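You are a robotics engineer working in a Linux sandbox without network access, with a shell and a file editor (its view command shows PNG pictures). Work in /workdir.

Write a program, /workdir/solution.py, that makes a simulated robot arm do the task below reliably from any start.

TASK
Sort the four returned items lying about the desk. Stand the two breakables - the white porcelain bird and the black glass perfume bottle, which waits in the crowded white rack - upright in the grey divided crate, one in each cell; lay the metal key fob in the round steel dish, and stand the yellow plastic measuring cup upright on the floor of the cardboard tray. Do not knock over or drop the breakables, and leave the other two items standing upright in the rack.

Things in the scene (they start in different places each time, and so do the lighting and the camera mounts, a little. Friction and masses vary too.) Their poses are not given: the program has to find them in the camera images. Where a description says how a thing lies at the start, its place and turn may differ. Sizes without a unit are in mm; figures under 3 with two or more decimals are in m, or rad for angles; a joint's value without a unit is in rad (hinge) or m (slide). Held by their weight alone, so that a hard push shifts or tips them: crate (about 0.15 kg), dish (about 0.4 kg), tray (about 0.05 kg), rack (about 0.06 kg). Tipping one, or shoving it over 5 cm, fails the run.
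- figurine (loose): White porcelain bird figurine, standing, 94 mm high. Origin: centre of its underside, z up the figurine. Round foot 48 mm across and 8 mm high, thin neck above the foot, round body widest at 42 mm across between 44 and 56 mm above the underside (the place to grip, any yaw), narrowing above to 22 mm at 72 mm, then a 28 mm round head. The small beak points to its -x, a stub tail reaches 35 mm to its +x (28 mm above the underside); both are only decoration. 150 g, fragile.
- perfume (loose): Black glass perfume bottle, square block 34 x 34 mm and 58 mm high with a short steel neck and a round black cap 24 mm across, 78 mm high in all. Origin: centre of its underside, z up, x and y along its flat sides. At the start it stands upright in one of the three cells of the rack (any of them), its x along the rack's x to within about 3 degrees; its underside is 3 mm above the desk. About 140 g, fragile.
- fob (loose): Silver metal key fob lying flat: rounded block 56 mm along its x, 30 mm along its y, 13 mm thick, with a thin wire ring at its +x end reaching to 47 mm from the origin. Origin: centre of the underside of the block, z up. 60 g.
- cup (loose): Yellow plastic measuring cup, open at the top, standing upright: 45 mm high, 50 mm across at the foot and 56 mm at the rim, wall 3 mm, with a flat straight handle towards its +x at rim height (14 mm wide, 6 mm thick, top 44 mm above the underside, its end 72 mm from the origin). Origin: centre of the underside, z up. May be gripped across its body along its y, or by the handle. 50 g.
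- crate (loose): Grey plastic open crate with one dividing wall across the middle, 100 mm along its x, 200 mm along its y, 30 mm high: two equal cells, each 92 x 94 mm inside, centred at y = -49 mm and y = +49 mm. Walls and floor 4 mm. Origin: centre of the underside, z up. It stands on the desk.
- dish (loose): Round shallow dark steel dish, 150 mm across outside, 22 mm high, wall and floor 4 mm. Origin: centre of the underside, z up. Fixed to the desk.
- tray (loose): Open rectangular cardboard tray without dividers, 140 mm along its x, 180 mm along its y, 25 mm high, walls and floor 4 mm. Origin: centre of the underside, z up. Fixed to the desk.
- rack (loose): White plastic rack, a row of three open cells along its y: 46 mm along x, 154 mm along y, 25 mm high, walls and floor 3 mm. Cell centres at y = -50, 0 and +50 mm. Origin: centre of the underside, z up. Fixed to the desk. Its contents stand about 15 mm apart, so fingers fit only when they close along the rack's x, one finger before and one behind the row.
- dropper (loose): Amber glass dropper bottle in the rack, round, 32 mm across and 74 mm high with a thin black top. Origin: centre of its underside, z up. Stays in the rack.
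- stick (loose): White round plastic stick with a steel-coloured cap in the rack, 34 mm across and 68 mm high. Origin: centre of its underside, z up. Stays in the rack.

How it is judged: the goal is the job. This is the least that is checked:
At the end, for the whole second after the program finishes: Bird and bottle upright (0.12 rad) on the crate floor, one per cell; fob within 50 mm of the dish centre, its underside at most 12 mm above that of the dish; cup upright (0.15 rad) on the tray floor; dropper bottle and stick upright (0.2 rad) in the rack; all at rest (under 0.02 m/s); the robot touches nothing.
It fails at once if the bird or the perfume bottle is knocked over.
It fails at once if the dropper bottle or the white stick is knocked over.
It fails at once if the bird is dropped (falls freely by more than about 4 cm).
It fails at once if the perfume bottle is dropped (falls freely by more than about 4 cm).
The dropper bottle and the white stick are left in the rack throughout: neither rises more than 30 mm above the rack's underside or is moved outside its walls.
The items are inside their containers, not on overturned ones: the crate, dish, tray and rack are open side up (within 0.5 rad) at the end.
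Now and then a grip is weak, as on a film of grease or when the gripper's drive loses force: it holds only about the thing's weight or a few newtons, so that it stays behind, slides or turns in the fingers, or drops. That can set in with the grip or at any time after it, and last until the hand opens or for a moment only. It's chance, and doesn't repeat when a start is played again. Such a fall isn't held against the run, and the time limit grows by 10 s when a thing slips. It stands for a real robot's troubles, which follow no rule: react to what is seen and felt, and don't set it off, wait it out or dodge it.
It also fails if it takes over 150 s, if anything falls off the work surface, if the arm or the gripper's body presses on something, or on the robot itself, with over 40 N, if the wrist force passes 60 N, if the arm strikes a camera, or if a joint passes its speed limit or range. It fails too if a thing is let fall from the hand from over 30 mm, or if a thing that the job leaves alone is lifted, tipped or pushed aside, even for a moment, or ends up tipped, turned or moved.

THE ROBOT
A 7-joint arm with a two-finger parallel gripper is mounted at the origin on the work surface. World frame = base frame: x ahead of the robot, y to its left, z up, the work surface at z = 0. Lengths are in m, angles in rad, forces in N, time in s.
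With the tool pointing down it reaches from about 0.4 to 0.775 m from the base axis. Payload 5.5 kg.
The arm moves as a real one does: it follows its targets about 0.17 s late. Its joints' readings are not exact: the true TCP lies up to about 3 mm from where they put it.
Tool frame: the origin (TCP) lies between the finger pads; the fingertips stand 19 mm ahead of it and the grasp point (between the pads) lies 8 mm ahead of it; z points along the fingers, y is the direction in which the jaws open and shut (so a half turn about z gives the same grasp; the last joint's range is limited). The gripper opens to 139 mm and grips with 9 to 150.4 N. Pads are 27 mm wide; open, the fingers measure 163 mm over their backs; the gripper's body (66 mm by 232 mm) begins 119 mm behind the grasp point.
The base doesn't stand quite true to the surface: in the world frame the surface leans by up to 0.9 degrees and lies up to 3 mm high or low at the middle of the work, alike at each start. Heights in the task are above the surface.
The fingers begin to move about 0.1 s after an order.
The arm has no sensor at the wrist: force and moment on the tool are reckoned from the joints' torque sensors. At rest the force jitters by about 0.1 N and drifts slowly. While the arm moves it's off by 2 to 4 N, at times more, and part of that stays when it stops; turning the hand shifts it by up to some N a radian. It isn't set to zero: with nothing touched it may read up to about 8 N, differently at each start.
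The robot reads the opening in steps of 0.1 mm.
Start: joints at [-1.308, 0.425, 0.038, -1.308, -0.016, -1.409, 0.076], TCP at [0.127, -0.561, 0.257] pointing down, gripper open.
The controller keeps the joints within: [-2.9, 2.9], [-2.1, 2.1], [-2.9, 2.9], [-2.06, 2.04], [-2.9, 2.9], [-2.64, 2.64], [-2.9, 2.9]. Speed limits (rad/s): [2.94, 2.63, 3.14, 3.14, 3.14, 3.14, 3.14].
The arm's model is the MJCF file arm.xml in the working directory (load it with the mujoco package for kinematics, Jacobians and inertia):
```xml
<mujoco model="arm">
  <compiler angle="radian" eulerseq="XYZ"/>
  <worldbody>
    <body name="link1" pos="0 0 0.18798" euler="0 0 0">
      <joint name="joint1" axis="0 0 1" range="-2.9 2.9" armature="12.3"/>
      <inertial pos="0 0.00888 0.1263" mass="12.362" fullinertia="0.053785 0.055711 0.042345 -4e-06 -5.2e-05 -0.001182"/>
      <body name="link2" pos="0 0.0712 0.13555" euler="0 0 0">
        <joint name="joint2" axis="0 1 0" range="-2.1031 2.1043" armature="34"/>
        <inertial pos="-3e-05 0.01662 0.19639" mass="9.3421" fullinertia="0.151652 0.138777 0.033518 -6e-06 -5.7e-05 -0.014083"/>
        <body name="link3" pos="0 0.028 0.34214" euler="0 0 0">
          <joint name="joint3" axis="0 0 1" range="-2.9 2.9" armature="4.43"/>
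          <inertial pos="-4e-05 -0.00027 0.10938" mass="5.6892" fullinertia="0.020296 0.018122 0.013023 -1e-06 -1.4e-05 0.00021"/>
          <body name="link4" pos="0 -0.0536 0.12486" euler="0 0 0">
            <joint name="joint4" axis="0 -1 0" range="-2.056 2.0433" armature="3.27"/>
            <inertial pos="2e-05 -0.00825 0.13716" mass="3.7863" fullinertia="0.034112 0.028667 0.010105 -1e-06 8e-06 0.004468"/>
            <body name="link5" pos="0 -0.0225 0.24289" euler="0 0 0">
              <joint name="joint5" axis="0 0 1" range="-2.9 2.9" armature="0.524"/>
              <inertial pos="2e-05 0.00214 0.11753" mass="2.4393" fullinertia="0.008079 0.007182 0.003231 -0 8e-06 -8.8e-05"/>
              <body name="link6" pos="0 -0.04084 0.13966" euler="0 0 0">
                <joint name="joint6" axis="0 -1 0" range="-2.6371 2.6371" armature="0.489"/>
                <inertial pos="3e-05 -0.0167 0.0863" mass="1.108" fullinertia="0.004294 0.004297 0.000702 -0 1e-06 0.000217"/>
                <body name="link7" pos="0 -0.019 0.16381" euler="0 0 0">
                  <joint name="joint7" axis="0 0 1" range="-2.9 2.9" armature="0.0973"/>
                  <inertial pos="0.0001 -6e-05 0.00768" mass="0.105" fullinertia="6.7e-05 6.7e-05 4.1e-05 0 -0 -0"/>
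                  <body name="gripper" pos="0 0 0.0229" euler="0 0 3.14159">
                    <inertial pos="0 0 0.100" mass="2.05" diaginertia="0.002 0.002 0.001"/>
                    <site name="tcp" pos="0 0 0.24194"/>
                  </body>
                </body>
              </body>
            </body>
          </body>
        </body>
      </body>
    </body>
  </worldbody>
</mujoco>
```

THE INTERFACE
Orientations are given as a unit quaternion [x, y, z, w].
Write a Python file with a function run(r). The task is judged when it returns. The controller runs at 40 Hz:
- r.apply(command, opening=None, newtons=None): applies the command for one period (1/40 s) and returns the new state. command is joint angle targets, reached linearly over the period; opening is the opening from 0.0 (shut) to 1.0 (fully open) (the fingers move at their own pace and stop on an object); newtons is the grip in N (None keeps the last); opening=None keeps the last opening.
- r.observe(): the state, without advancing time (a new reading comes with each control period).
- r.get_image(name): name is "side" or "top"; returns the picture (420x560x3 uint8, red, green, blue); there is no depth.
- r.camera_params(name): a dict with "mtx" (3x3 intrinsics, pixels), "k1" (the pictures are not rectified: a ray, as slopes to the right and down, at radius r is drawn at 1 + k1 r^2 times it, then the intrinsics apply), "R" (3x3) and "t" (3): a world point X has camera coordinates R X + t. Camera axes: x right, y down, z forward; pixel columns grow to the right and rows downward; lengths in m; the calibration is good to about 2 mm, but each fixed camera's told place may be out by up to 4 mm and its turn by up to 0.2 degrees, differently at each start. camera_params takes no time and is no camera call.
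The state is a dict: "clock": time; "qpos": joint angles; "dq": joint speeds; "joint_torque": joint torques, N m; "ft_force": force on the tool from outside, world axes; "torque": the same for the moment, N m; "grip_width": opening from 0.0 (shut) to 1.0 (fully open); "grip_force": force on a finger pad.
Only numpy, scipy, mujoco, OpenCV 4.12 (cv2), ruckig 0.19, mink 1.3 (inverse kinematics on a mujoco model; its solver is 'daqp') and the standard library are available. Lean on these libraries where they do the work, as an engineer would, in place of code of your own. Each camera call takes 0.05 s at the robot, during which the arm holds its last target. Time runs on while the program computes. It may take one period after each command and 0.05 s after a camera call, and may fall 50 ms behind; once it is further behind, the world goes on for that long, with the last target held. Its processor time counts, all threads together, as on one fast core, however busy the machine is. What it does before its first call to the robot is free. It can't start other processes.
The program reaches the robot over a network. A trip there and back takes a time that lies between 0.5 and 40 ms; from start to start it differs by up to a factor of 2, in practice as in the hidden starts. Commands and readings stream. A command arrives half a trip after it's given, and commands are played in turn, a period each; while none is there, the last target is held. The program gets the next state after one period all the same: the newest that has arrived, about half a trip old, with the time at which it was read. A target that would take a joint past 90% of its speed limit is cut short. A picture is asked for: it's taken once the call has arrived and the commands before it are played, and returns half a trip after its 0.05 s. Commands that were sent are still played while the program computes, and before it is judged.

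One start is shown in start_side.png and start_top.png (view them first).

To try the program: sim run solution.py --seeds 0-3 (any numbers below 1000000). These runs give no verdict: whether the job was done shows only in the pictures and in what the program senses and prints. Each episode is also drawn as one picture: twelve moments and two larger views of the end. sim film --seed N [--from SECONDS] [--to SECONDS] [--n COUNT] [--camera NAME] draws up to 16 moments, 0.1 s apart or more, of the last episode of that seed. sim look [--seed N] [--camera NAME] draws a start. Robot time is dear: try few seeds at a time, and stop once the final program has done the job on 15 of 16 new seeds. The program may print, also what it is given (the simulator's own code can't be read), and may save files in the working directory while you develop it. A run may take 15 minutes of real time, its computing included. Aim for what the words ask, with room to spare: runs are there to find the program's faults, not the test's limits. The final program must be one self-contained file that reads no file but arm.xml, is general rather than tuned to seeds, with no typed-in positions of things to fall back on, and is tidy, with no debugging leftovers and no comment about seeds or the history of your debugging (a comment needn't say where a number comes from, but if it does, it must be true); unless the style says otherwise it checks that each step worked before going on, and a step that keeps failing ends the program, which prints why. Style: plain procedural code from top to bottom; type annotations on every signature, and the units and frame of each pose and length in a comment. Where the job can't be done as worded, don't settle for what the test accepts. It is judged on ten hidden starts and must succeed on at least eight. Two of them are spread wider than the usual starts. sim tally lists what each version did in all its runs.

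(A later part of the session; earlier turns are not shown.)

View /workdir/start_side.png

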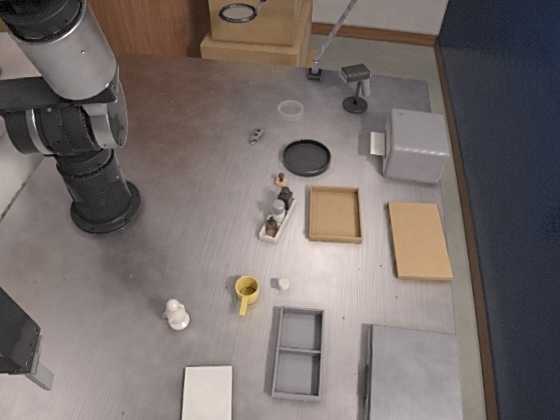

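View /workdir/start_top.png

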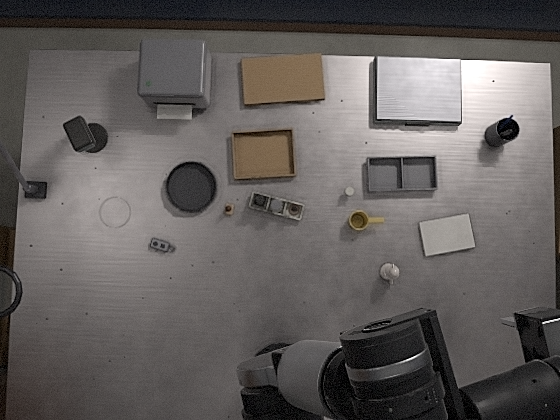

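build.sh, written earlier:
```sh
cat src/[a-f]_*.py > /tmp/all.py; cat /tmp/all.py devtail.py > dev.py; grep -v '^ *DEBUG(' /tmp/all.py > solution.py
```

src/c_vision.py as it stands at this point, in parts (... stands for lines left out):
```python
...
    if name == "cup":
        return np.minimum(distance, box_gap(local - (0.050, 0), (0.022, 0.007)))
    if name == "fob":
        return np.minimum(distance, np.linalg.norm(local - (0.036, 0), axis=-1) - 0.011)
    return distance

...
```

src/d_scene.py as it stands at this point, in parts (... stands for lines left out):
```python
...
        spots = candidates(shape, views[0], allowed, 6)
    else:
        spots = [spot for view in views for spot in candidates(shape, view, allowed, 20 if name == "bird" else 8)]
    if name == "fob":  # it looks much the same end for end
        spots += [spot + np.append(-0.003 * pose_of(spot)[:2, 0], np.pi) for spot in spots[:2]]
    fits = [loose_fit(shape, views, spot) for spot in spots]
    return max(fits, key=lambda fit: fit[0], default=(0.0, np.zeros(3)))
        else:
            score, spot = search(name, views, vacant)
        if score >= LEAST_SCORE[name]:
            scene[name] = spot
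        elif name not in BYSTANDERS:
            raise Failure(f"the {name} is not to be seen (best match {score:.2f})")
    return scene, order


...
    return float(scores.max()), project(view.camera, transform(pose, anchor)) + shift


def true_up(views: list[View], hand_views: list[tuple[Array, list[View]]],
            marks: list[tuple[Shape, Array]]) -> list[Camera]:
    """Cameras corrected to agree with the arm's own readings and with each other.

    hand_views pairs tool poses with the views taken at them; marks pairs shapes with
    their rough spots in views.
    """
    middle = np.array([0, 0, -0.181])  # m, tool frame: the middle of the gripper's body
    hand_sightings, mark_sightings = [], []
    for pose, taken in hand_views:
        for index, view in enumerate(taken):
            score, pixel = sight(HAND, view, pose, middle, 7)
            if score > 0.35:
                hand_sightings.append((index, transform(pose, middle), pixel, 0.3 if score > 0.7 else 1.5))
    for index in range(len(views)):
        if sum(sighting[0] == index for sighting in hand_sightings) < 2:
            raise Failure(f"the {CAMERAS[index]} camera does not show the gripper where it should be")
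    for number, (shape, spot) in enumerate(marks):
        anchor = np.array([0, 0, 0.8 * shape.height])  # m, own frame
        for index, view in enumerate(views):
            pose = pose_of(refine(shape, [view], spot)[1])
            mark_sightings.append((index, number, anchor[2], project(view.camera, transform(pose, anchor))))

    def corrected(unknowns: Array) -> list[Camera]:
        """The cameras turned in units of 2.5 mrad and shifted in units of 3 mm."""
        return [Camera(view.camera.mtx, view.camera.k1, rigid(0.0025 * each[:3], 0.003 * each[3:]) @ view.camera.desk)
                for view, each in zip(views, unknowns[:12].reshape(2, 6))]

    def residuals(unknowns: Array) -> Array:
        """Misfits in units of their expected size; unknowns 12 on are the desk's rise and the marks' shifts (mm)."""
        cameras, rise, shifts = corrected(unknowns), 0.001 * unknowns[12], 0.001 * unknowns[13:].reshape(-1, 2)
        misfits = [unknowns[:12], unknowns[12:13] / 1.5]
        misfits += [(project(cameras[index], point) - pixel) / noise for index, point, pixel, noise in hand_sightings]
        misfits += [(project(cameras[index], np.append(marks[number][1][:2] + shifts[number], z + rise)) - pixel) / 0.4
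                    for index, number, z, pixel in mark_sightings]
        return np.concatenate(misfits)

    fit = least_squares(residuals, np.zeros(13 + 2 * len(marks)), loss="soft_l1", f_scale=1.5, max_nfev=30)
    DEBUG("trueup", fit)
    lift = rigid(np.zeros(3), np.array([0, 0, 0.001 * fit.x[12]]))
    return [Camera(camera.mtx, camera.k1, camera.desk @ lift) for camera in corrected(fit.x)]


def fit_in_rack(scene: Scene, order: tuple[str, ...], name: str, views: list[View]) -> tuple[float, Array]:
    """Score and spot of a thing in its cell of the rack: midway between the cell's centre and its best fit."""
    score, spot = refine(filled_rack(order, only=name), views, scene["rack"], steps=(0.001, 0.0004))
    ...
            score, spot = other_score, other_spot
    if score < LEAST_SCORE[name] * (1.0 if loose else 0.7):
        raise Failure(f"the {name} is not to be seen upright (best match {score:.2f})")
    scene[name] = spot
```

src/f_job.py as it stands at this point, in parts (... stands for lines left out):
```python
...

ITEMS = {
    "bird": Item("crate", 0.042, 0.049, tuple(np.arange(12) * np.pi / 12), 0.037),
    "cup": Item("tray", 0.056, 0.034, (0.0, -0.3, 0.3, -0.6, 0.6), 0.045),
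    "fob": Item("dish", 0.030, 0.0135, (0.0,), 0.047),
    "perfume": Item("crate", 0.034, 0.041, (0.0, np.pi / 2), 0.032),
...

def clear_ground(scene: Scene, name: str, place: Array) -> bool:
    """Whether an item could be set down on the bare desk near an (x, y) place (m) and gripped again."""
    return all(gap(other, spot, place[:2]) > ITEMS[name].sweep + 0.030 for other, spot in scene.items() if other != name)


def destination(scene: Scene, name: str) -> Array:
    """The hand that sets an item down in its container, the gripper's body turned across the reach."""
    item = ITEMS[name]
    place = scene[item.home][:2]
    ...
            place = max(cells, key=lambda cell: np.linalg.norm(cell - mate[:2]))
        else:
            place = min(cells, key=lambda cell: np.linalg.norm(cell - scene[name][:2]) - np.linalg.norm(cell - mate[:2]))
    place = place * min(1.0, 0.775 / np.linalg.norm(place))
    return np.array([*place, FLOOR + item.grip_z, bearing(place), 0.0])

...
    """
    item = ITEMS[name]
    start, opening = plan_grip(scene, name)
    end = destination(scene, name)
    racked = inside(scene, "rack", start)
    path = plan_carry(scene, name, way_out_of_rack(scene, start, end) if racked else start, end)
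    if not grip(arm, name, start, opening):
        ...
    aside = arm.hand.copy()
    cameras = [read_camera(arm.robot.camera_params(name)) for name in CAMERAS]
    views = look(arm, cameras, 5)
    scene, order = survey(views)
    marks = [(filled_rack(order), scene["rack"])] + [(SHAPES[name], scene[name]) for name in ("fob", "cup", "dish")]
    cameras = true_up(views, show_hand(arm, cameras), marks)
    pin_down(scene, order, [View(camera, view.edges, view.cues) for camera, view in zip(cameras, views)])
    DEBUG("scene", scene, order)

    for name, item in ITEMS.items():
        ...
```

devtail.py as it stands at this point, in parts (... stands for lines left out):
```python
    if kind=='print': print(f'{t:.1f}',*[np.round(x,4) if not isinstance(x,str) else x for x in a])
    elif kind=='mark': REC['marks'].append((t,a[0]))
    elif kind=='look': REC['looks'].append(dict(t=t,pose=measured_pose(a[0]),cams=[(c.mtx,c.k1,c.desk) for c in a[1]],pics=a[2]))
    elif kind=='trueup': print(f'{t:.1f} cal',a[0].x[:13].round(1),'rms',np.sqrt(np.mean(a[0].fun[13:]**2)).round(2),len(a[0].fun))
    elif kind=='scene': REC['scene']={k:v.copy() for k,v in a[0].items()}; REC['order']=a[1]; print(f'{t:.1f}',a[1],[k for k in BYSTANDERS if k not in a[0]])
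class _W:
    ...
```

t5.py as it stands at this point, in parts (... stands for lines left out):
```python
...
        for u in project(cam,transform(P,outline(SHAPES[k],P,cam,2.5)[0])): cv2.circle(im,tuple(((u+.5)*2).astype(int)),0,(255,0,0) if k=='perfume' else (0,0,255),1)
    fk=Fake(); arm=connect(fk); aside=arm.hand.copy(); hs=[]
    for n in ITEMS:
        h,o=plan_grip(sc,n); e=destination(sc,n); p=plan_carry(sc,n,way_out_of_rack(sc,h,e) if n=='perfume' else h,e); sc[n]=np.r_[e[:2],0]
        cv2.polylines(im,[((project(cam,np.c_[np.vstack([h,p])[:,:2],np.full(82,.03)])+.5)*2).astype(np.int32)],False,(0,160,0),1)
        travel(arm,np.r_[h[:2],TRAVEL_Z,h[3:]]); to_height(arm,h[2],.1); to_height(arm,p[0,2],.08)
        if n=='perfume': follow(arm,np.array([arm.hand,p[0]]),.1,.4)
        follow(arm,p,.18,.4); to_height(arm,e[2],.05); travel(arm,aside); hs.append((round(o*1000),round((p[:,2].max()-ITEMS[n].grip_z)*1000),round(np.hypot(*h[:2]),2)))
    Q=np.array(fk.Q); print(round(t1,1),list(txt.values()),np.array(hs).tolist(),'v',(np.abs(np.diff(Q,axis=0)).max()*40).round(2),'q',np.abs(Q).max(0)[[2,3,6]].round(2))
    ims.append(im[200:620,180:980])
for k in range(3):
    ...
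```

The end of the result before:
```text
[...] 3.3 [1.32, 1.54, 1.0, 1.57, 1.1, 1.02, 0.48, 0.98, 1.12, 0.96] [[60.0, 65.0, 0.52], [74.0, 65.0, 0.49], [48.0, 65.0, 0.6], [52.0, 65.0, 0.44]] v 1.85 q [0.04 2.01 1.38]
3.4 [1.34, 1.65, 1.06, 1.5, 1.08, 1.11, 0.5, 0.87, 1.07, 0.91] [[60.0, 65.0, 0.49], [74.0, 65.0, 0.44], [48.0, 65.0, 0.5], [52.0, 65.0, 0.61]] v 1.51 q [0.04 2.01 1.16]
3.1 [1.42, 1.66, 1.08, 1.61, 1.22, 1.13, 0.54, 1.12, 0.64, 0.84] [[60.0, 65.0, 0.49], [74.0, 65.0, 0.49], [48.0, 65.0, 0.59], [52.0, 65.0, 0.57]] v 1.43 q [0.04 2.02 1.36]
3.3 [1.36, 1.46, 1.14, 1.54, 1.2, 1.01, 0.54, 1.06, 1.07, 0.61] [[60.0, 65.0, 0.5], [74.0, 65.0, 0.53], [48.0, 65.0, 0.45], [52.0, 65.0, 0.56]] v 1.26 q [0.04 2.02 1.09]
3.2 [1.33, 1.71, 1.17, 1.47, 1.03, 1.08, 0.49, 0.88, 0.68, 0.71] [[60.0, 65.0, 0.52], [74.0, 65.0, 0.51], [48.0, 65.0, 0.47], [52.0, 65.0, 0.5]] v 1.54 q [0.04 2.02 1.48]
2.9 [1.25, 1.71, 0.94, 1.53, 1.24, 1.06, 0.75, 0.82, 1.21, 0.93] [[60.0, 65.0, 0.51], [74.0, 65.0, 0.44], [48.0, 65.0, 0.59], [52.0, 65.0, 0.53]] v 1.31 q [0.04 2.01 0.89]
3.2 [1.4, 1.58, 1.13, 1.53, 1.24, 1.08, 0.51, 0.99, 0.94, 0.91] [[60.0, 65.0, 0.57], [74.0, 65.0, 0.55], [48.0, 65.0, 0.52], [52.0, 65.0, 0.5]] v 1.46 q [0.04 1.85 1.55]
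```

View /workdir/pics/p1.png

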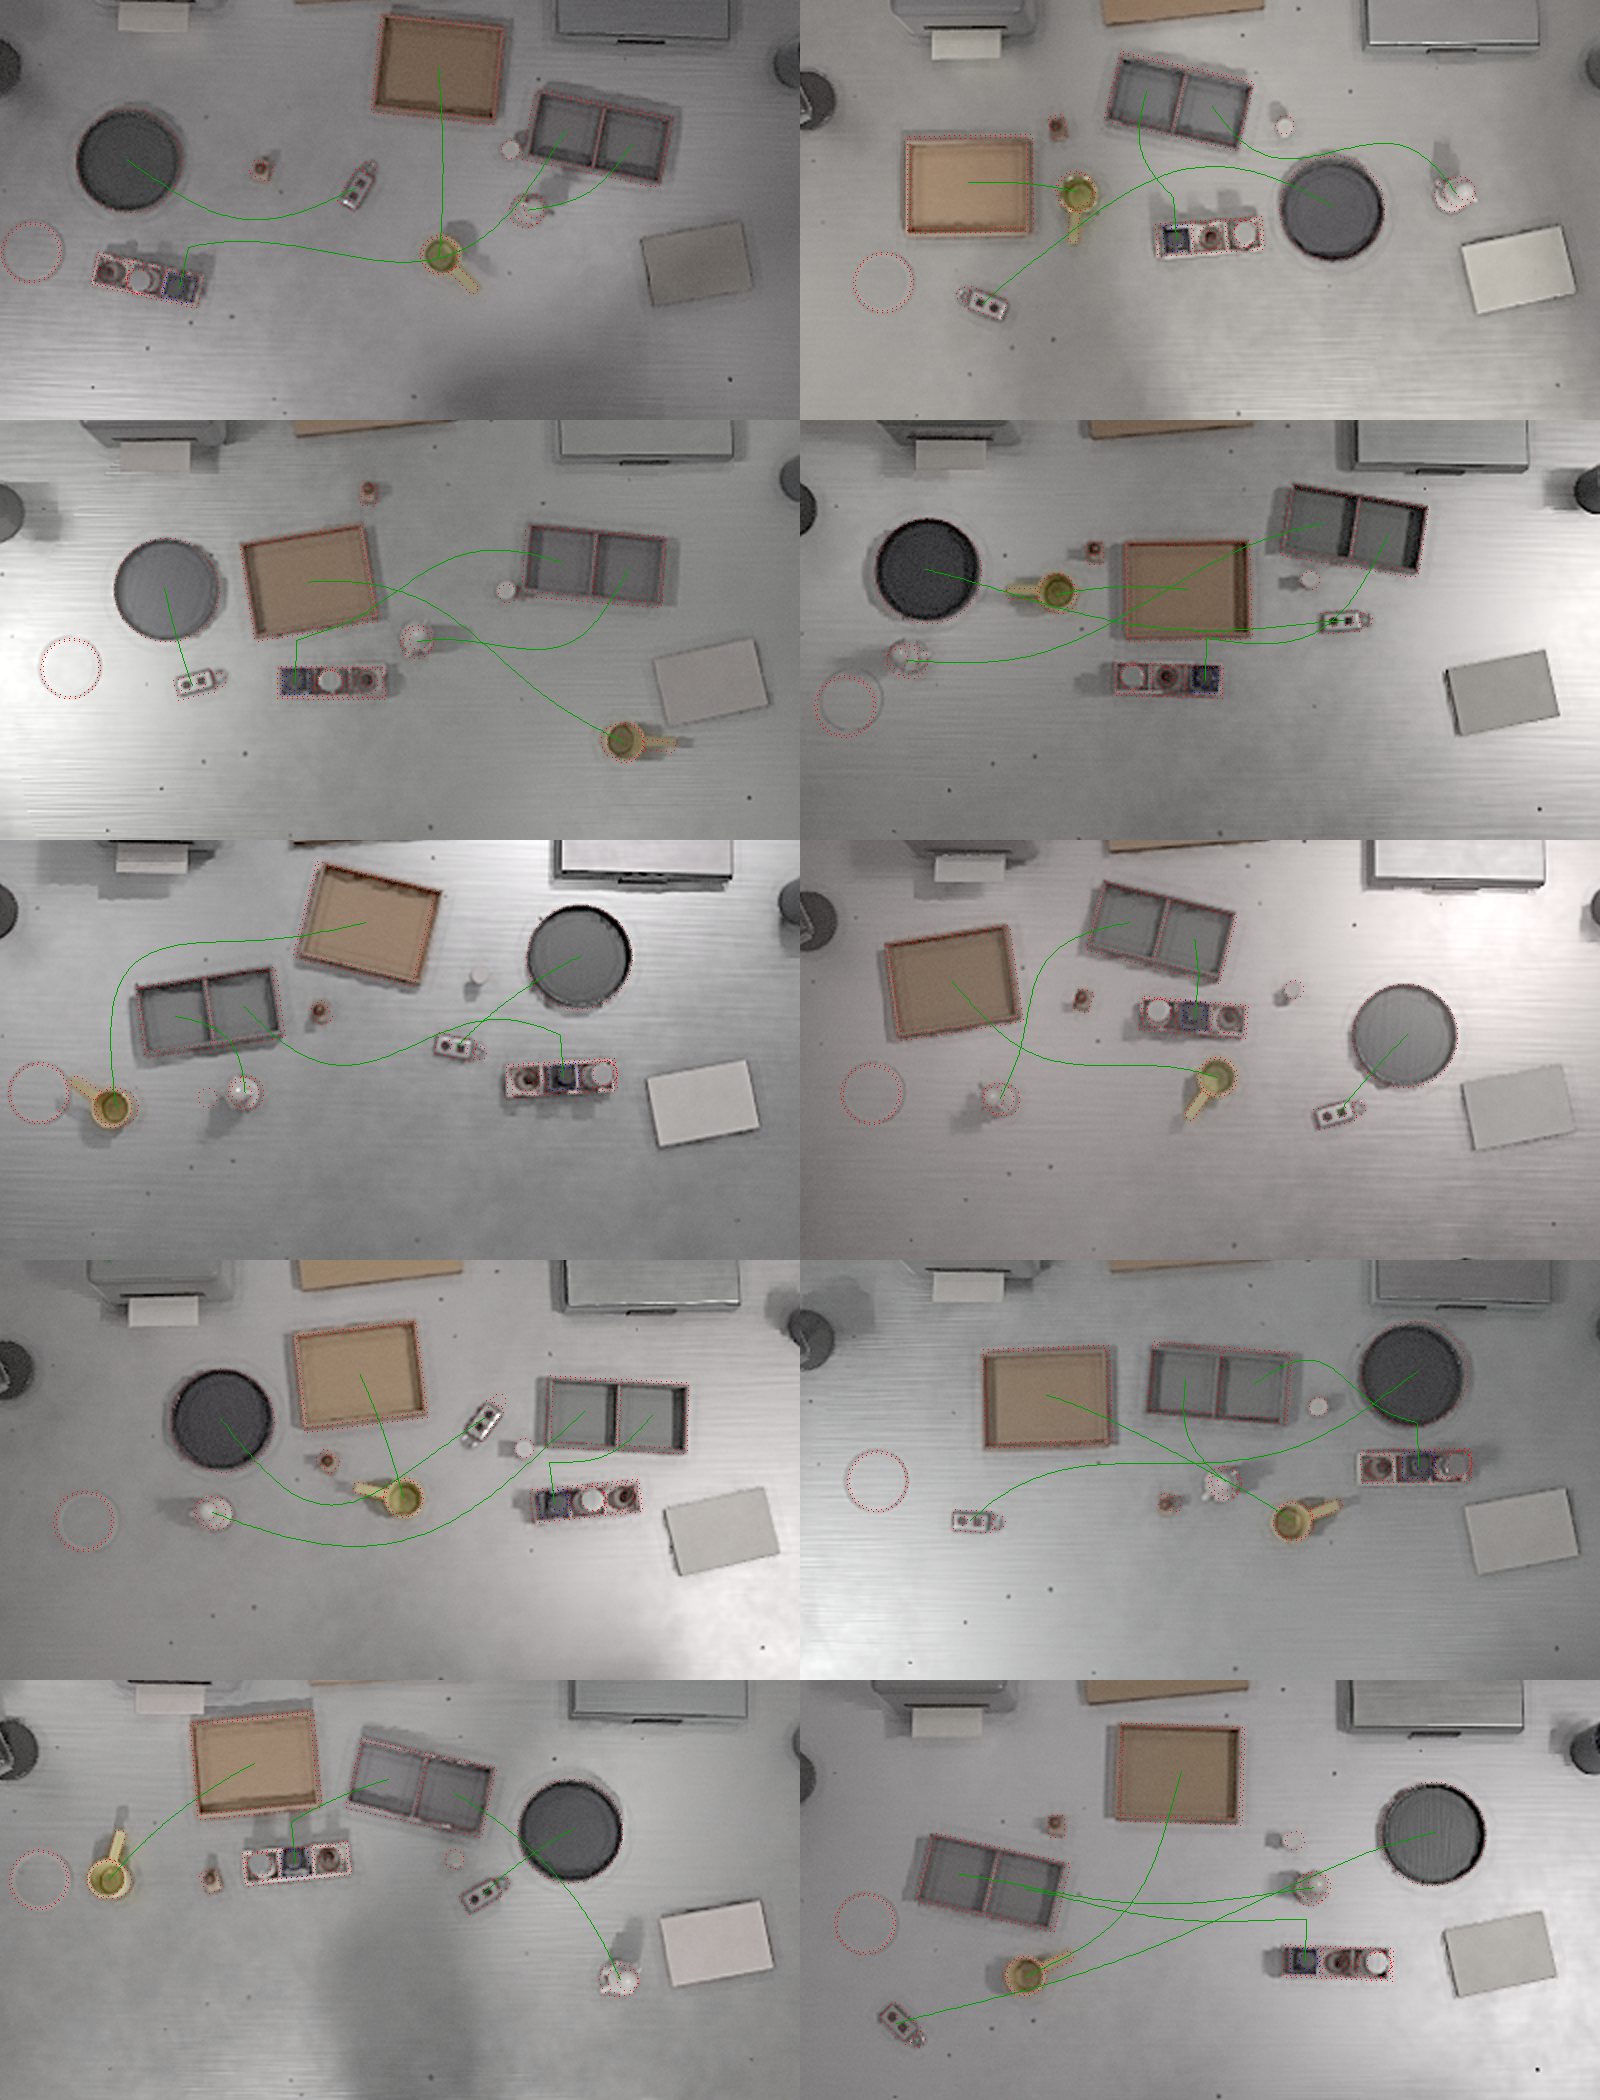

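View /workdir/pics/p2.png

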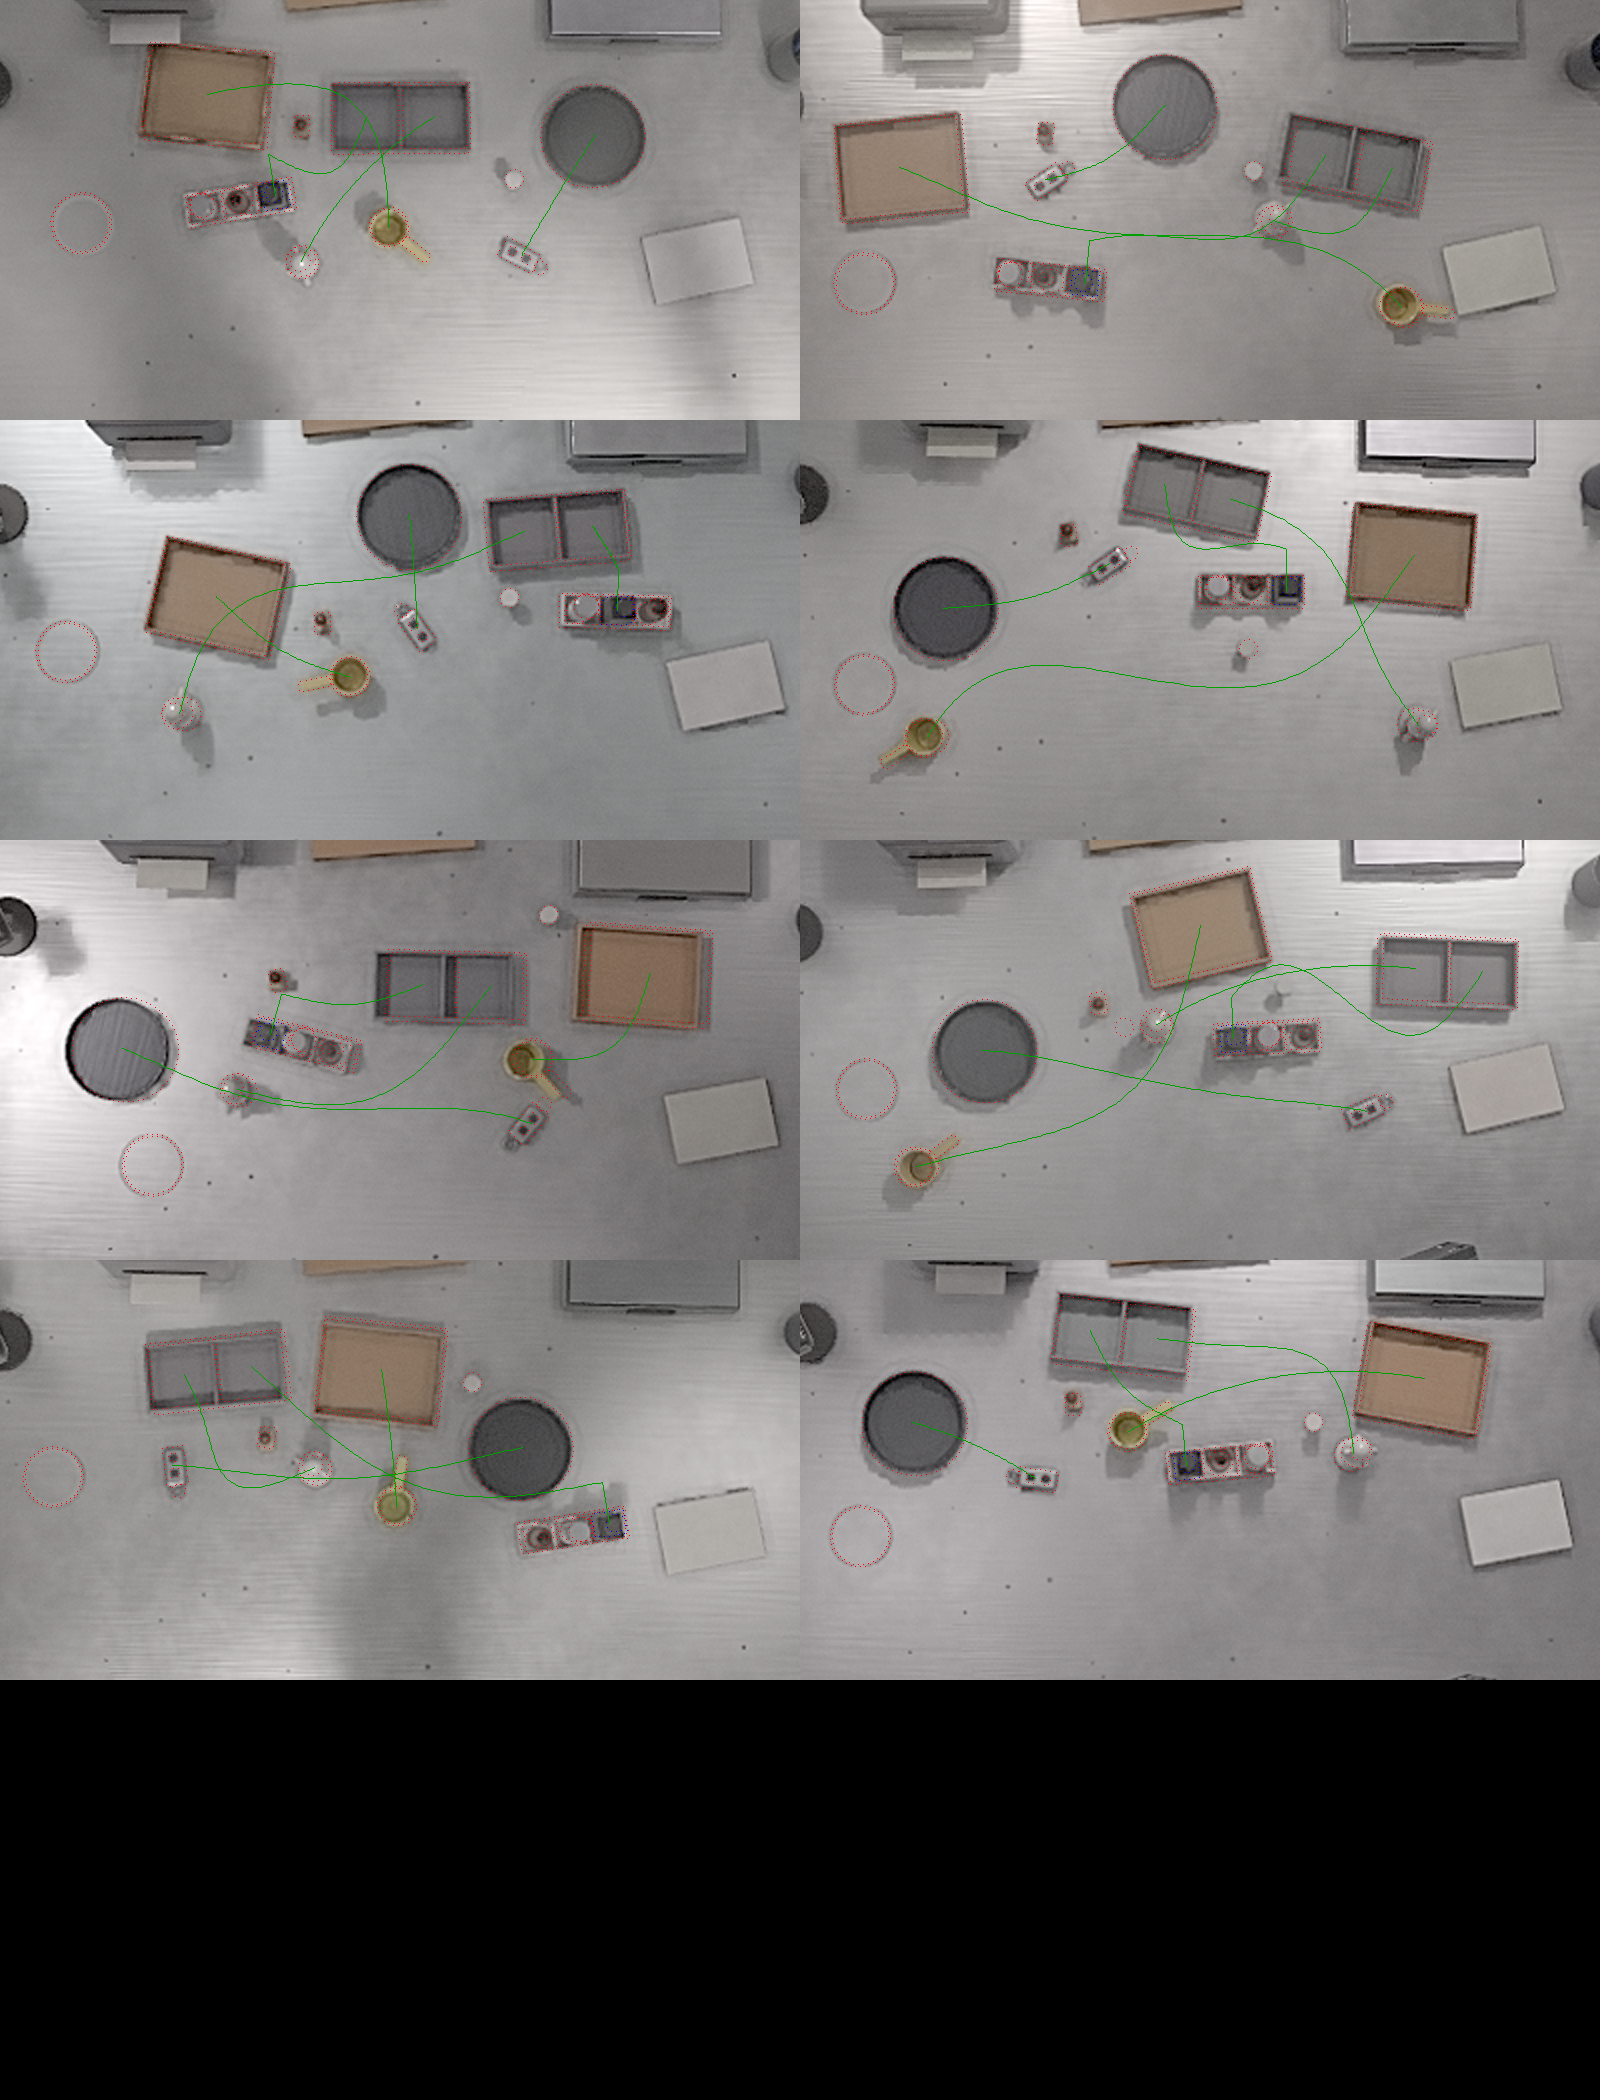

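```bash
cd /workdir; python - <<'E'
def sub(f,a,b):
    s=open(f).read(); assert s.count(a)==1,(f,a); open(f,'w').write(s.replace(a,b))
f='src/c_vision.py'
sub(f,"np.linalg.norm(local - (0.036, 0), axis=-1)","np.linalg.norm(np.abs(local) - (0.036, 0), axis=-1)")
sub(f,'''    if name == "fob":
        return''','''    if name == "fob":  # its faint ring may be at either end
        return''')
sub(f,'''def gap(''','''def blanked(view: View, shape: Shape, spot: Array) -> View:
    """The view with a shape at a spot painted out, so that it is not taken for something else."""
    mask = np.zeros(view.edges.shape[:2], np.uint8)
    for part in shape.parts:
        pixels = project(view.camera, transform(pose_of(spot), part.corners))
        cv2.fillConvexPoly(mask, cv2.convexHull(pixels.round().astype(np.int32)), 1)
    keep = 1 - cv2.dilate(mask, np.ones((3, 3), np.uint8))
    return View(view.camera, view.edges * keep[..., None], {name: cue * keep for name, cue in view.cues.items()})


def gap(''')
f='src/d_scene.py'
sub(f,'''            scene[name] = spot
        elif name not''','''            scene[name] = spot
            if name not in CONTAINERS:
                views = [blanked(view, filled_rack(order) if name == "rack" else SHAPES[name], spot) for view in views]
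        elif name not''')
s=open(f).read(); a=s.index("def true_up");b=s.index("def fit_in_rack")
s=s[:a]+'''def true_up(views: list[View], hand_views: list[tuple[Array, list[View]]],
            marks: list[tuple[Shape, Array]]) -> list[View]:
    """The views with their cameras corrected to agree with the arm's own readings and with each other.

    hand_views pairs tool poses with the views taken at them; marks pairs shapes with
    their rough spots in views.
    """
    middle = np.array([0, 0, -0.181])  # m, tool frame: the middle of the gripper's body
    hand_sightings, mark_sightings = [], []
    for pose, taken in hand_views:
        for index, view in enumerate(taken):
            score, pixel = sight(HAND, view, pose, middle, 7)
            if score > 0.35:
                noise = 0.3 if score > 0.65 else 1.5  # pixels; a poor score means the wrist is in the way
                hand_sightings.append((index, transform(pose, middle), pixel, noise))
    for index, name in enumerate(CAMERAS):
        if sum(sighting[0] == index for sighting in hand_sightings) < 2:
            raise Failure(f"the {name} camera does not show the gripper where it should be")
    for number, (shape, spot) in enumerate(marks):
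        z = 0.8 * shape.height  # m
        for index, view in enumerate(views):
            place = refine(shape, [view], spot)[1][:2]
            mark_sightings.append((index, number, z, project(view.camera, np.append(place, z))))

    def corrected(unknowns: Array) -> list[Camera]:
        """The told cameras, turned in units of 2.5 mrad and shifted in units of 3 mm."""
        return [Camera(view.camera.mtx, view.camera.k1, rigid(0.0025 * each[:3], 0.003 * each[3:]) @ view.camera.desk)
                for view, each in zip(hand_views[0][1], unknowns[:12].reshape(2, 6))]

    def residuals(unknowns: Array) -> Array:
        """Misfits in units of their expected size; the unknowns from 12 on are the marks' shifts (mm)."""
        cameras, shifts = corrected(unknowns), 0.001 * unknowns[12:].reshape(-1, 2)
        misfits = [unknowns[:12]]
        misfits += [(project(cameras[index], point) - pixel) / noise for index, point, pixel, noise in hand_sightings]
        misfits += [(project(cameras[index], np.append(marks[number][1][:2] + shifts[number], z)) - pixel) / 0.4
                    for index, number, z, pixel in mark_sightings]
        return np.concatenate(misfits)

    fit = least_squares(residuals, np.zeros(12 + 2 * len(marks)), loss="soft_l1", f_scale=1.5, max_nfev=30)
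    DEBUG("trueup", fit)
    return [View(camera, view.edges, view.cues) for camera, view in zip(corrected(fit.x), views)]


'''+s[b:]
open(f,'w').write(s)
f='src/f_job.py'
sub(f,'''    scene, order = survey(views)
''','''    hand_views = show_hand(arm, cameras)
    views = true_up(views, hand_views, [])
    scene, order = survey(views)
''')
sub(f,'''    cameras = true_up(views, show_hand(arm, cameras), marks)
    pin_down(scene, order, [View(camera, view.edges, view.cues) for camera, view in zip(cameras, views)])
''','''    views = true_up(views, hand_views, marks)
    cameras = [view.camera for view in views]
    pin_down(scene, order, views)
''')
sub(f,"(0.0, -0.3, 0.3, -0.6, 0.6), 0.045)","(0.0, -0.3, 0.3, -0.6, 0.6), 0.072)")
sub(f,'''def destination(scene: Scene, name: str) -> Array:
    """The hand that sets an item down in its container, the gripper's body turned across the reach."""''','''def destination(scene: Scene, name: str, start: Array) -> Array:
    """The hand that sets down in its container an item gripped with another hand.

    The gripper's body ends up across the reach, away from the things at the back of the desk.
    """''')
sub(f,'''    place = place * min(''','''    if name == "cup":  # body and handle together are centred in the tray
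        handle = scene[name][2] + bearing(place) - start[3]  # rad
        place = place - 0.022 * np.array([np.cos(handle), np.sin(handle)])
    place = place * min(''')
sub(f,"destination(scene, name)\n","destination(scene, name, start)\n")
sub(f,"gap(other, spot, place[:2]) > ITEMS[name].sweep + 0.030","gap(other, spot, place[:2]) > ITEMS[name].sweep + 0.025")
sub('devtail.py',"a[0].x[:13].round(1),'rms',np.sqrt(np.mean(a[0].fun[13:]**2))","a[0].x[:12].round(1),'rms',np.sqrt(np.mean(a[0].fun[12:]**2))")
sub('t5.py',"destination(sc,n)","destination(sc,n,h)")
sub('t5.py',"print(round(t1,1),","print(sc.get('vial',np.zeros(2))[:2].round(2),round(t1,1),")
E
sh build.sh; OMP_NUM_THREADS=1 python t5.py | cut -c1-85; sim run dev.py --seeds 100-103
```

```text
[ 0.54 -0.16] 3.5 [1.42, 1.64, 1.2, 1.6, 1.2, 1.21, 0.46, 1.08, 1.01, 0.61] [[60.0, 6
[ 0.61 -0.16] 3.4 [1.41, 1.51, 1.16, 1.52, 1.23, 1.08, 0.66, 0.98, 1.35, 0.58] [[60.0
[ 0.7  -0.29] 3.2 [1.21, 1.49, 0.97, 1.6, 1.21, 1.01, 0.65, 0.86, 1.13, 0.86] [[60.0,
[ 0.58 -0.15] 3.7 [1.3, 1.71, 1.06, 1.51, 1.11, 1.19, 0.72, 0.83, 0.86, 0.81] [[60.0,
[ 0.53 -0.18] 3.5 [1.43, 1.58, 1.13, 1.52, 1.12, 1.18, 0.61, 1.03, 1.16, 0.65] [[60.0
[ 0.61 -0.18] 3.3 [1.4, 1.54, 1.11, 1.51, 1.12, 1.05, 0.42, 1.02, 1.25, 0.85] [[60.0,
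[ 0.61 -0.18] 3.5 [1.35, 1.61, 1.14, 1.54, 1.11, 1.04, 0.51, 0.9, 0.93, 0.93] [[60.0,
[ 0.57 -0.15] 3.4 [1.32, 1.7, 1.17, 1.6, 1.16, 1.02, 0.47, 1.11, 0.99, 0.93] [[60.0, 
[ 0.57 -0.15] 2.6 [1.22, 1.71, 1.2, 1.48, 1.04, 1.1, 0.52, 1.02, 0.78, 0.91] [[60.0, 
[ 0.57 -0.09] 2.4 [1.06, 1.7, 1.09, 1.35, 1.18, 1.05, 0.66, 0.93, 1.44, 0.57] [[60.0,
[ 0.58 -0.19] 2.7 [1.26, 1.62, 1.1, 1.44, 1.05, 0.95, 0.51, 0.85, 0.96, 0.77] [[60.0,
[ 0.63 -0.13] 3.1 [1.37, 1.71, 1.06, 1.43, 1.12, 1.08, 0.65, 1.11, 1.16, 0.69] [[60.0
[ 0.55 -0.17] 3.4 [1.43, 1.57, 1.2, 1.5, 1.26, 1.23, 0.61, 1.08, 1.36, 0.62] [[60.0, 
[ 0.58 -0.18] 3.3 [1.48, 1.71, 1.18, 1.58, 1.2, 1.24, 0.69, 1.0, 0.72, 0.91] [[60.0, 
[ 0.6  -0.14] 3.5 [1.15, 1.6, 0.92, 1.72, 1.18, 1.2, 0.78, 0.91, 0.66, 0.82] [[60.0, 
[ 0.58 -0.14] 3.4 [1.32, 1.61, 1.04, 1.69, 1.14, 1.16, 0.76, 1.0, 1.06, 0.94] [[60.0,
[ 0.54 -0.19] 3.3 [1.3, 1.57, 1.08, 1.7, 1.23, 1.02, 0.93, 0.77, 1.2, 1.0] [[60.0, 10
[ 0.59 -0.16] 3.4 [1.4, 1.63, 1.08, 1.49, 1.17, 1.17, 0.49, 0.97, 1.26, 0.6] [[60.0, 
[ 0.53 -0.08] 3.3 [1.32, 1.63, 0.97, 1.72, 1.19, 1.1, 0.48, 0.8, 0.79, 0.86] [[60.0, 
[ 0.59 -0.16] 3.4 [1.37, 1.59, 1.13, 1.42, 1.27, 1.08, 0.69, 0.98, 1.06, 0.82] [[60.0
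[ 0.54 -0.2 ] 3.6 [1.17, 1.64, 1.1, 1.49, 1.11, 1.1, 0.59, 0.9, 1.16, 0.97] [[60.0, 6
[ 0.57 -0.11] 3.4 [1.32, 1.54, 1.0, 1.57, 1.1, 1.02, 0.48, 0.98, 1.12, 0.96] [[60.0, 
[ 0.55 -0.16] 3.4 [1.34, 1.65, 1.06, 1.5, 1.08, 1.11, 0.5, 0.87, 1.07, 0.91] [[60.0, 
[ 0.46 -0.09] 3.5 [1.42, 1.66, 1.08, 1.61, 1.22, 1.13, 0.54, 1.12, 0.64, 0.84] [[60.0
[ 0.71 -0.2 ] 3.5 [1.36, 1.46, 1.14, 1.54, 1.2, 1.01, 0.54, 1.06, 1.07, 0.61] [[60.0,
[ 0.55 -0.13] 3.5 [1.33, 1.71, 1.17, 1.47, 1.03, 1.08, 0.49, 0.88, 0.6, 0.71] [[60.0,
[ 0.62 -0.11] 3.5 [1.25, 1.71, 0.94, 1.53, 1.24, 1.06, 0.75, 0.82, 1.21, 0.93] [[60.0
[ 0.56 -0.17] 3.4 [1.4, 1.58, 1.13, 1.53, 1.24, 1.08, 0.51, 0.99, 0.94, 0.91] [[60.0,
seed 100: ran (81.69 s, 2.49 s of it while the program computed)
  peaks (forces smoothed over 0.04 s; joint_speed as a share of its limit): {'wrist_N': 15.8, 'joint_speed': 0.47}
  printed:
    tag 00714275
    8.7 cal [-0.1  0.9 -0.2  0.8  0.1  0.1 -0.3 -0.1 -1.4  0.1  0.8 -0.4] rms 1.27 28
    10.5 cal [ 0.1  0.9 -0.1  0.7  0.2  0.  -0.3 -0.6 -1.   0.4  0.9 -0.1] rms 1.08 44
    10.6 ('stick', 'dropper', 'perfume') []
    10.6 bird room 0.03 opening 0.06 [0.4346 0.214  0.049  0.5236 0.    ]
    14.5 bird width 0.0414 18.0002
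    22.1 landed 0.2463 -0.6745
    26.7 bird seen 0.6925 [-0.6  2.4  0. ]
    the bird is in the crate
    26.7 cup room 0.0226 opening 0.074 [ 0.526   0.189   0.034  -0.0243  0.    ]
    32.1 cup width 0.0558 17.9042
    37.9 landed 0.2379 -0.6745
    43.4 cup seen 1.6406 [-1.      3.     -1.6625]
    the cup is in the tray
    43.4 fob room 0.03 opening 0.048 [ 0.4075 -0.3316  0.0135 -0.5217  0.    ]
    50.1 fob width 0.0299 17.9995
    57.6 landed -0.1822 -1.0495
    62.9 fob seen 1.2687 [-1.      1.4    -0.7435]
    the fob is in the dish
    62.9 perfume room 0.024 opening 0.052 [ 0.4926  0.0083  0.044  -1.3132  0.    ]
    67.8 perfume width 0.0348 17.4346
    75.8 landed 0.3699 -0.5495
    80.3 perfume seen 0.8141 [-2.4  1.6  0. ]
    the perfume is in the crate
    80.3 bird seen 0.6889 [0. 0. 0.]
    80.3 cup seen 1.6475 [0. 0. 0.]
    80.3 fob seen 1.2535 [0. 0. 0.]
    80.3 perfume seen 0.8145 [0. 0. 0.]
    80.3 dropper seen 1.0527 [-0.2 -0.4  0. ]
    80.3 stick seen 0.6627 [0.2154 0.2609 0.    ]
    all four items are sorted
seed 101: ran (86.76 s, 2.44 s of it while the program computed)
  peaks (forces smoothed over 0.04 s; joint_speed as a share of its limit): {'wrist_N': 12.11, 'joint_speed': 0.47}
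  printed:
    tag 02727870
    8.7 cal [ 0.2 -0.2 -0.6 -0.2 -0.2  0.2 -0.  -0.2 -0.8  0.2  0.8 -0.7] rms 0.75 28
    10.5 cal [-0.1 -0.4 -0.7  0.  -0.4  0.2 -0.6 -0.  -0.9  0.2  0.5 -1.3] rms 0.65 44
    10.6 ('perfume', 'dropper', 'stick') []
    10.6 bird room 0.03 opening 0.06 [0.5045 0.2141 0.049  0.5236 0.    ]
    14.4 bird width 0.0415 18.0002
    23.3 landed 0.4442 -0.4245
    27.7 bird seen 0.6749 [0. 2. 0.]
    the bird is in the crate
    27.7 cup room 0.03 opening 0.074 [ 0.4996 -0.1512  0.034   0.1565  0.    ]
    32.7 cup width 0.0558 17.9058
    38.5 landed 0.1864 -0.6745
    43.4 cup seen 1.7628 [ 0.6   2.8  -2.85]
    the cup is in the tray
    43.4 fob room 0.03 opening 0.048 [ 0.42   -0.172   0.0135 -1.2409  0.    ]
    50.2 fob width 0.0299 17.9993
    58.4 landed 0.0863 -0.7995
    64.0 fob seen 1.3261 [-0.4     0.      1.8587]
    the fob is in the dish
    64.0 perfume room 0.024 opening 0.052 [0.501  0.4118 0.044  1.5112 0.    ]
    69.9 perfume width 0.034 17.9842
    80.9 landed 0.0847 -0.7995
    85.4 perfume seen 1.0038 [ 1.6     0.     -2.0118]
    the perfume is in the crate
    85.4 bird seen 0.676 [0. 0. 0.]
    85.4 cup seen 1.7547 [0. 0. 0.]
    85.4 fob seen 1.3182 [ 0.      0.     -0.7435]
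    85.4 perfume seen 1.0004 [ 0.     -0.4    -2.0118]
    85.4 dropper seen 1.2111 [0.  0.2 0. ]
    85.4 stick seen 0.5452 [-0.4641  0.2934  0.    ]
    all four items are sorted
seed 102: ran (89.53 s, 2.54 s of it while the program computed)
  peaks (forces smoothed over 0.04 s; joint_speed as a share of its limit): {'wrist_N': 11.06, 'joint_speed': 0.47}
  printed:
    tag 01702622
    8.7 cal [ 0.7 -0.7 -0.8 -0.7 -0.7 -0.3  0.1 -0.2 -0.8  0.5  1.5 -0.5] rms 0.46 28
    10.6 cal [ 0.5 -1.  -0.9 -0.3 -0.9 -0.4 -0.5  0.1 -0.9  0.4  1.1 -0.8] rms 0.42 44
    10.7 ('stick', 'dropper', 'perfume') []
    10.7 bird room 0.03 opening 0.06 [ 0.3364 -0.3315  0.049  -0.7854  0.    ]
    15.6 bird width 0.0414 18.0
    24.8 landed 0.0694 -0.7995
    30.1 bird seen 0.9185 [0.6 0.6 0. ]
    the bird is in the crate
    30.1 cup room 0.03 opening 0.074 [ 0.5129 -0.078   0.034  -0.1999  0.    ]
    35.1 cup width 0.0563 5.3255
    the grip on the cup is weak: gripping again
    37.0 cup width 0.0557 17.9034
    42.4 landed -0.0092 -0.7995
    47.1 cup seen 1.7427 [-0.4  2.   0. ]
    the cup is in the tray
    47.1 fob room 0.03 opening 0.048 [ 0.4739  0.1289  0.0135 -0.2856  0.    ]
    54.5 fob width 0.0301 3.6162
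    the grip on the fob is weak: gripping again
    56.5 fob width 0.0299 17.9998
    64.0 landed 0.194 -0.6745
    68.7 fob seen 1.1399 [ 0.      0.     -1.1152]
    the fob is in the dish
    68.7 perfume room 0.024 opening 0.052 [0.3826 0.4473 0.044  1.7797 0.    ]
    74.8 perfume width 0.0344 17.6633
    82.7 landed 0.0509 -0.7995
    88.2 perfume seen 0.7353 [-2.     -1.2    -3.0176]
    the perfume is in the crate
    88.2 bird seen 0.9272 [0. 0. 0.]
    88.2 cup seen 1.7437 [0. 0. 0.]
    88.2 fob seen 1.1427 [0. 0. 0.]
    88.2 perfume seen 0.744 [-0.4  1.   0. ]
    88.2 dropper seen 0.9672 [0.2 1.4 0. ]
    88.2 stick seen 0.3872 [0.4 0.2 0. ]
    all four items are sorted
seed 103: ran (83.57 s, 2.73 s of it while the program computed)
  peaks (forces smoothed over 0.04 s; joint_speed as a share of its limit): {'wrist_N': 14.88, 'joint_speed': 0.47}
  printed:
    tag 02336803
    8.8 cal [ 0.2 -1.4 -0.3 -1.3 -0.2  0.1  0.8 -0.6  0.1 -0.8 -1.3 -0.4] rms 0.41 28
    10.8 cal [ 0.3 -1.4 -0.2 -1.3 -0.2  0.1  0.8 -0.9  0.1 -0.6 -1.3 -0.2] rms 0.47 44
    10.8 ('stick', 'perfume', 'dropper') []
    10.8 bird room 0.03 opening 0.06 [ 0.5295 -0.3775  0.049  -0.      0.    ]
    15.7 bird width 0.0415 17.9999
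    21.3 landed 0.0301 -0.9245
    25.8 bird seen 0.7806 [-1.4  3.   0. ]
    the bird is in the crate
    25.8 cup room 0.03 opening 0.074 [0.3891 0.2268 0.034  0.9844 0.    ]
    31.5 cup width 0.0558 17.8195
    37.8 landed 0.2838 -0.5495
    43.1 cup seen 1.5588 [-1.  -0.4  0. ]
    the cup is in the tray
    43.1 fob room 0.03 opening 0.048 [ 0.4516 -0.0805  0.0135 -0.9324  0.    ]
    50.1 fob width 0.0301 17.7486
    56.4 landed -0.0461 -0.9245
    61.5 fob seen 1.1351 [1.     1.4    2.6022]
    the fob is in the dish
    61.5 perfume room 0.024 opening 0.052 [0.4805 0.3712 0.044  1.4625 0.    ]
    67.4 perfume width 0.034 17.9993
    77.6 landed 0.1037 -0.7995
    82.2 perfume seen 0.8004 [3.     0.8    2.0118]
    the perfume is in the crate
    82.2 bird seen 0.7554 [0. 0. 0.]
    82.2 cup seen 1.5656 [0. 0. 0.]
    82.2 fob seen 1.1363 [0. 0. 0.]
    82.2 perfume seen 0.8014 [0. 0. 0.]
    82.2 dropper seen 1.15 [-0.0656 -0.2311  0.    ]
    82.2 stick seen 0.5428 [0.8 0.  0. ]
    all four items are sorted
seed 100 drawn, picture: /workdir/pics/film_38_100.png
seed 101 drawn, picture: /workdir/pics/film_38_101.png
seed 102 drawn, picture: /workdir/pics/film_38_102.png
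seed 103 drawn, picture: /workdir/pics/film_38_103.png
4 run
```

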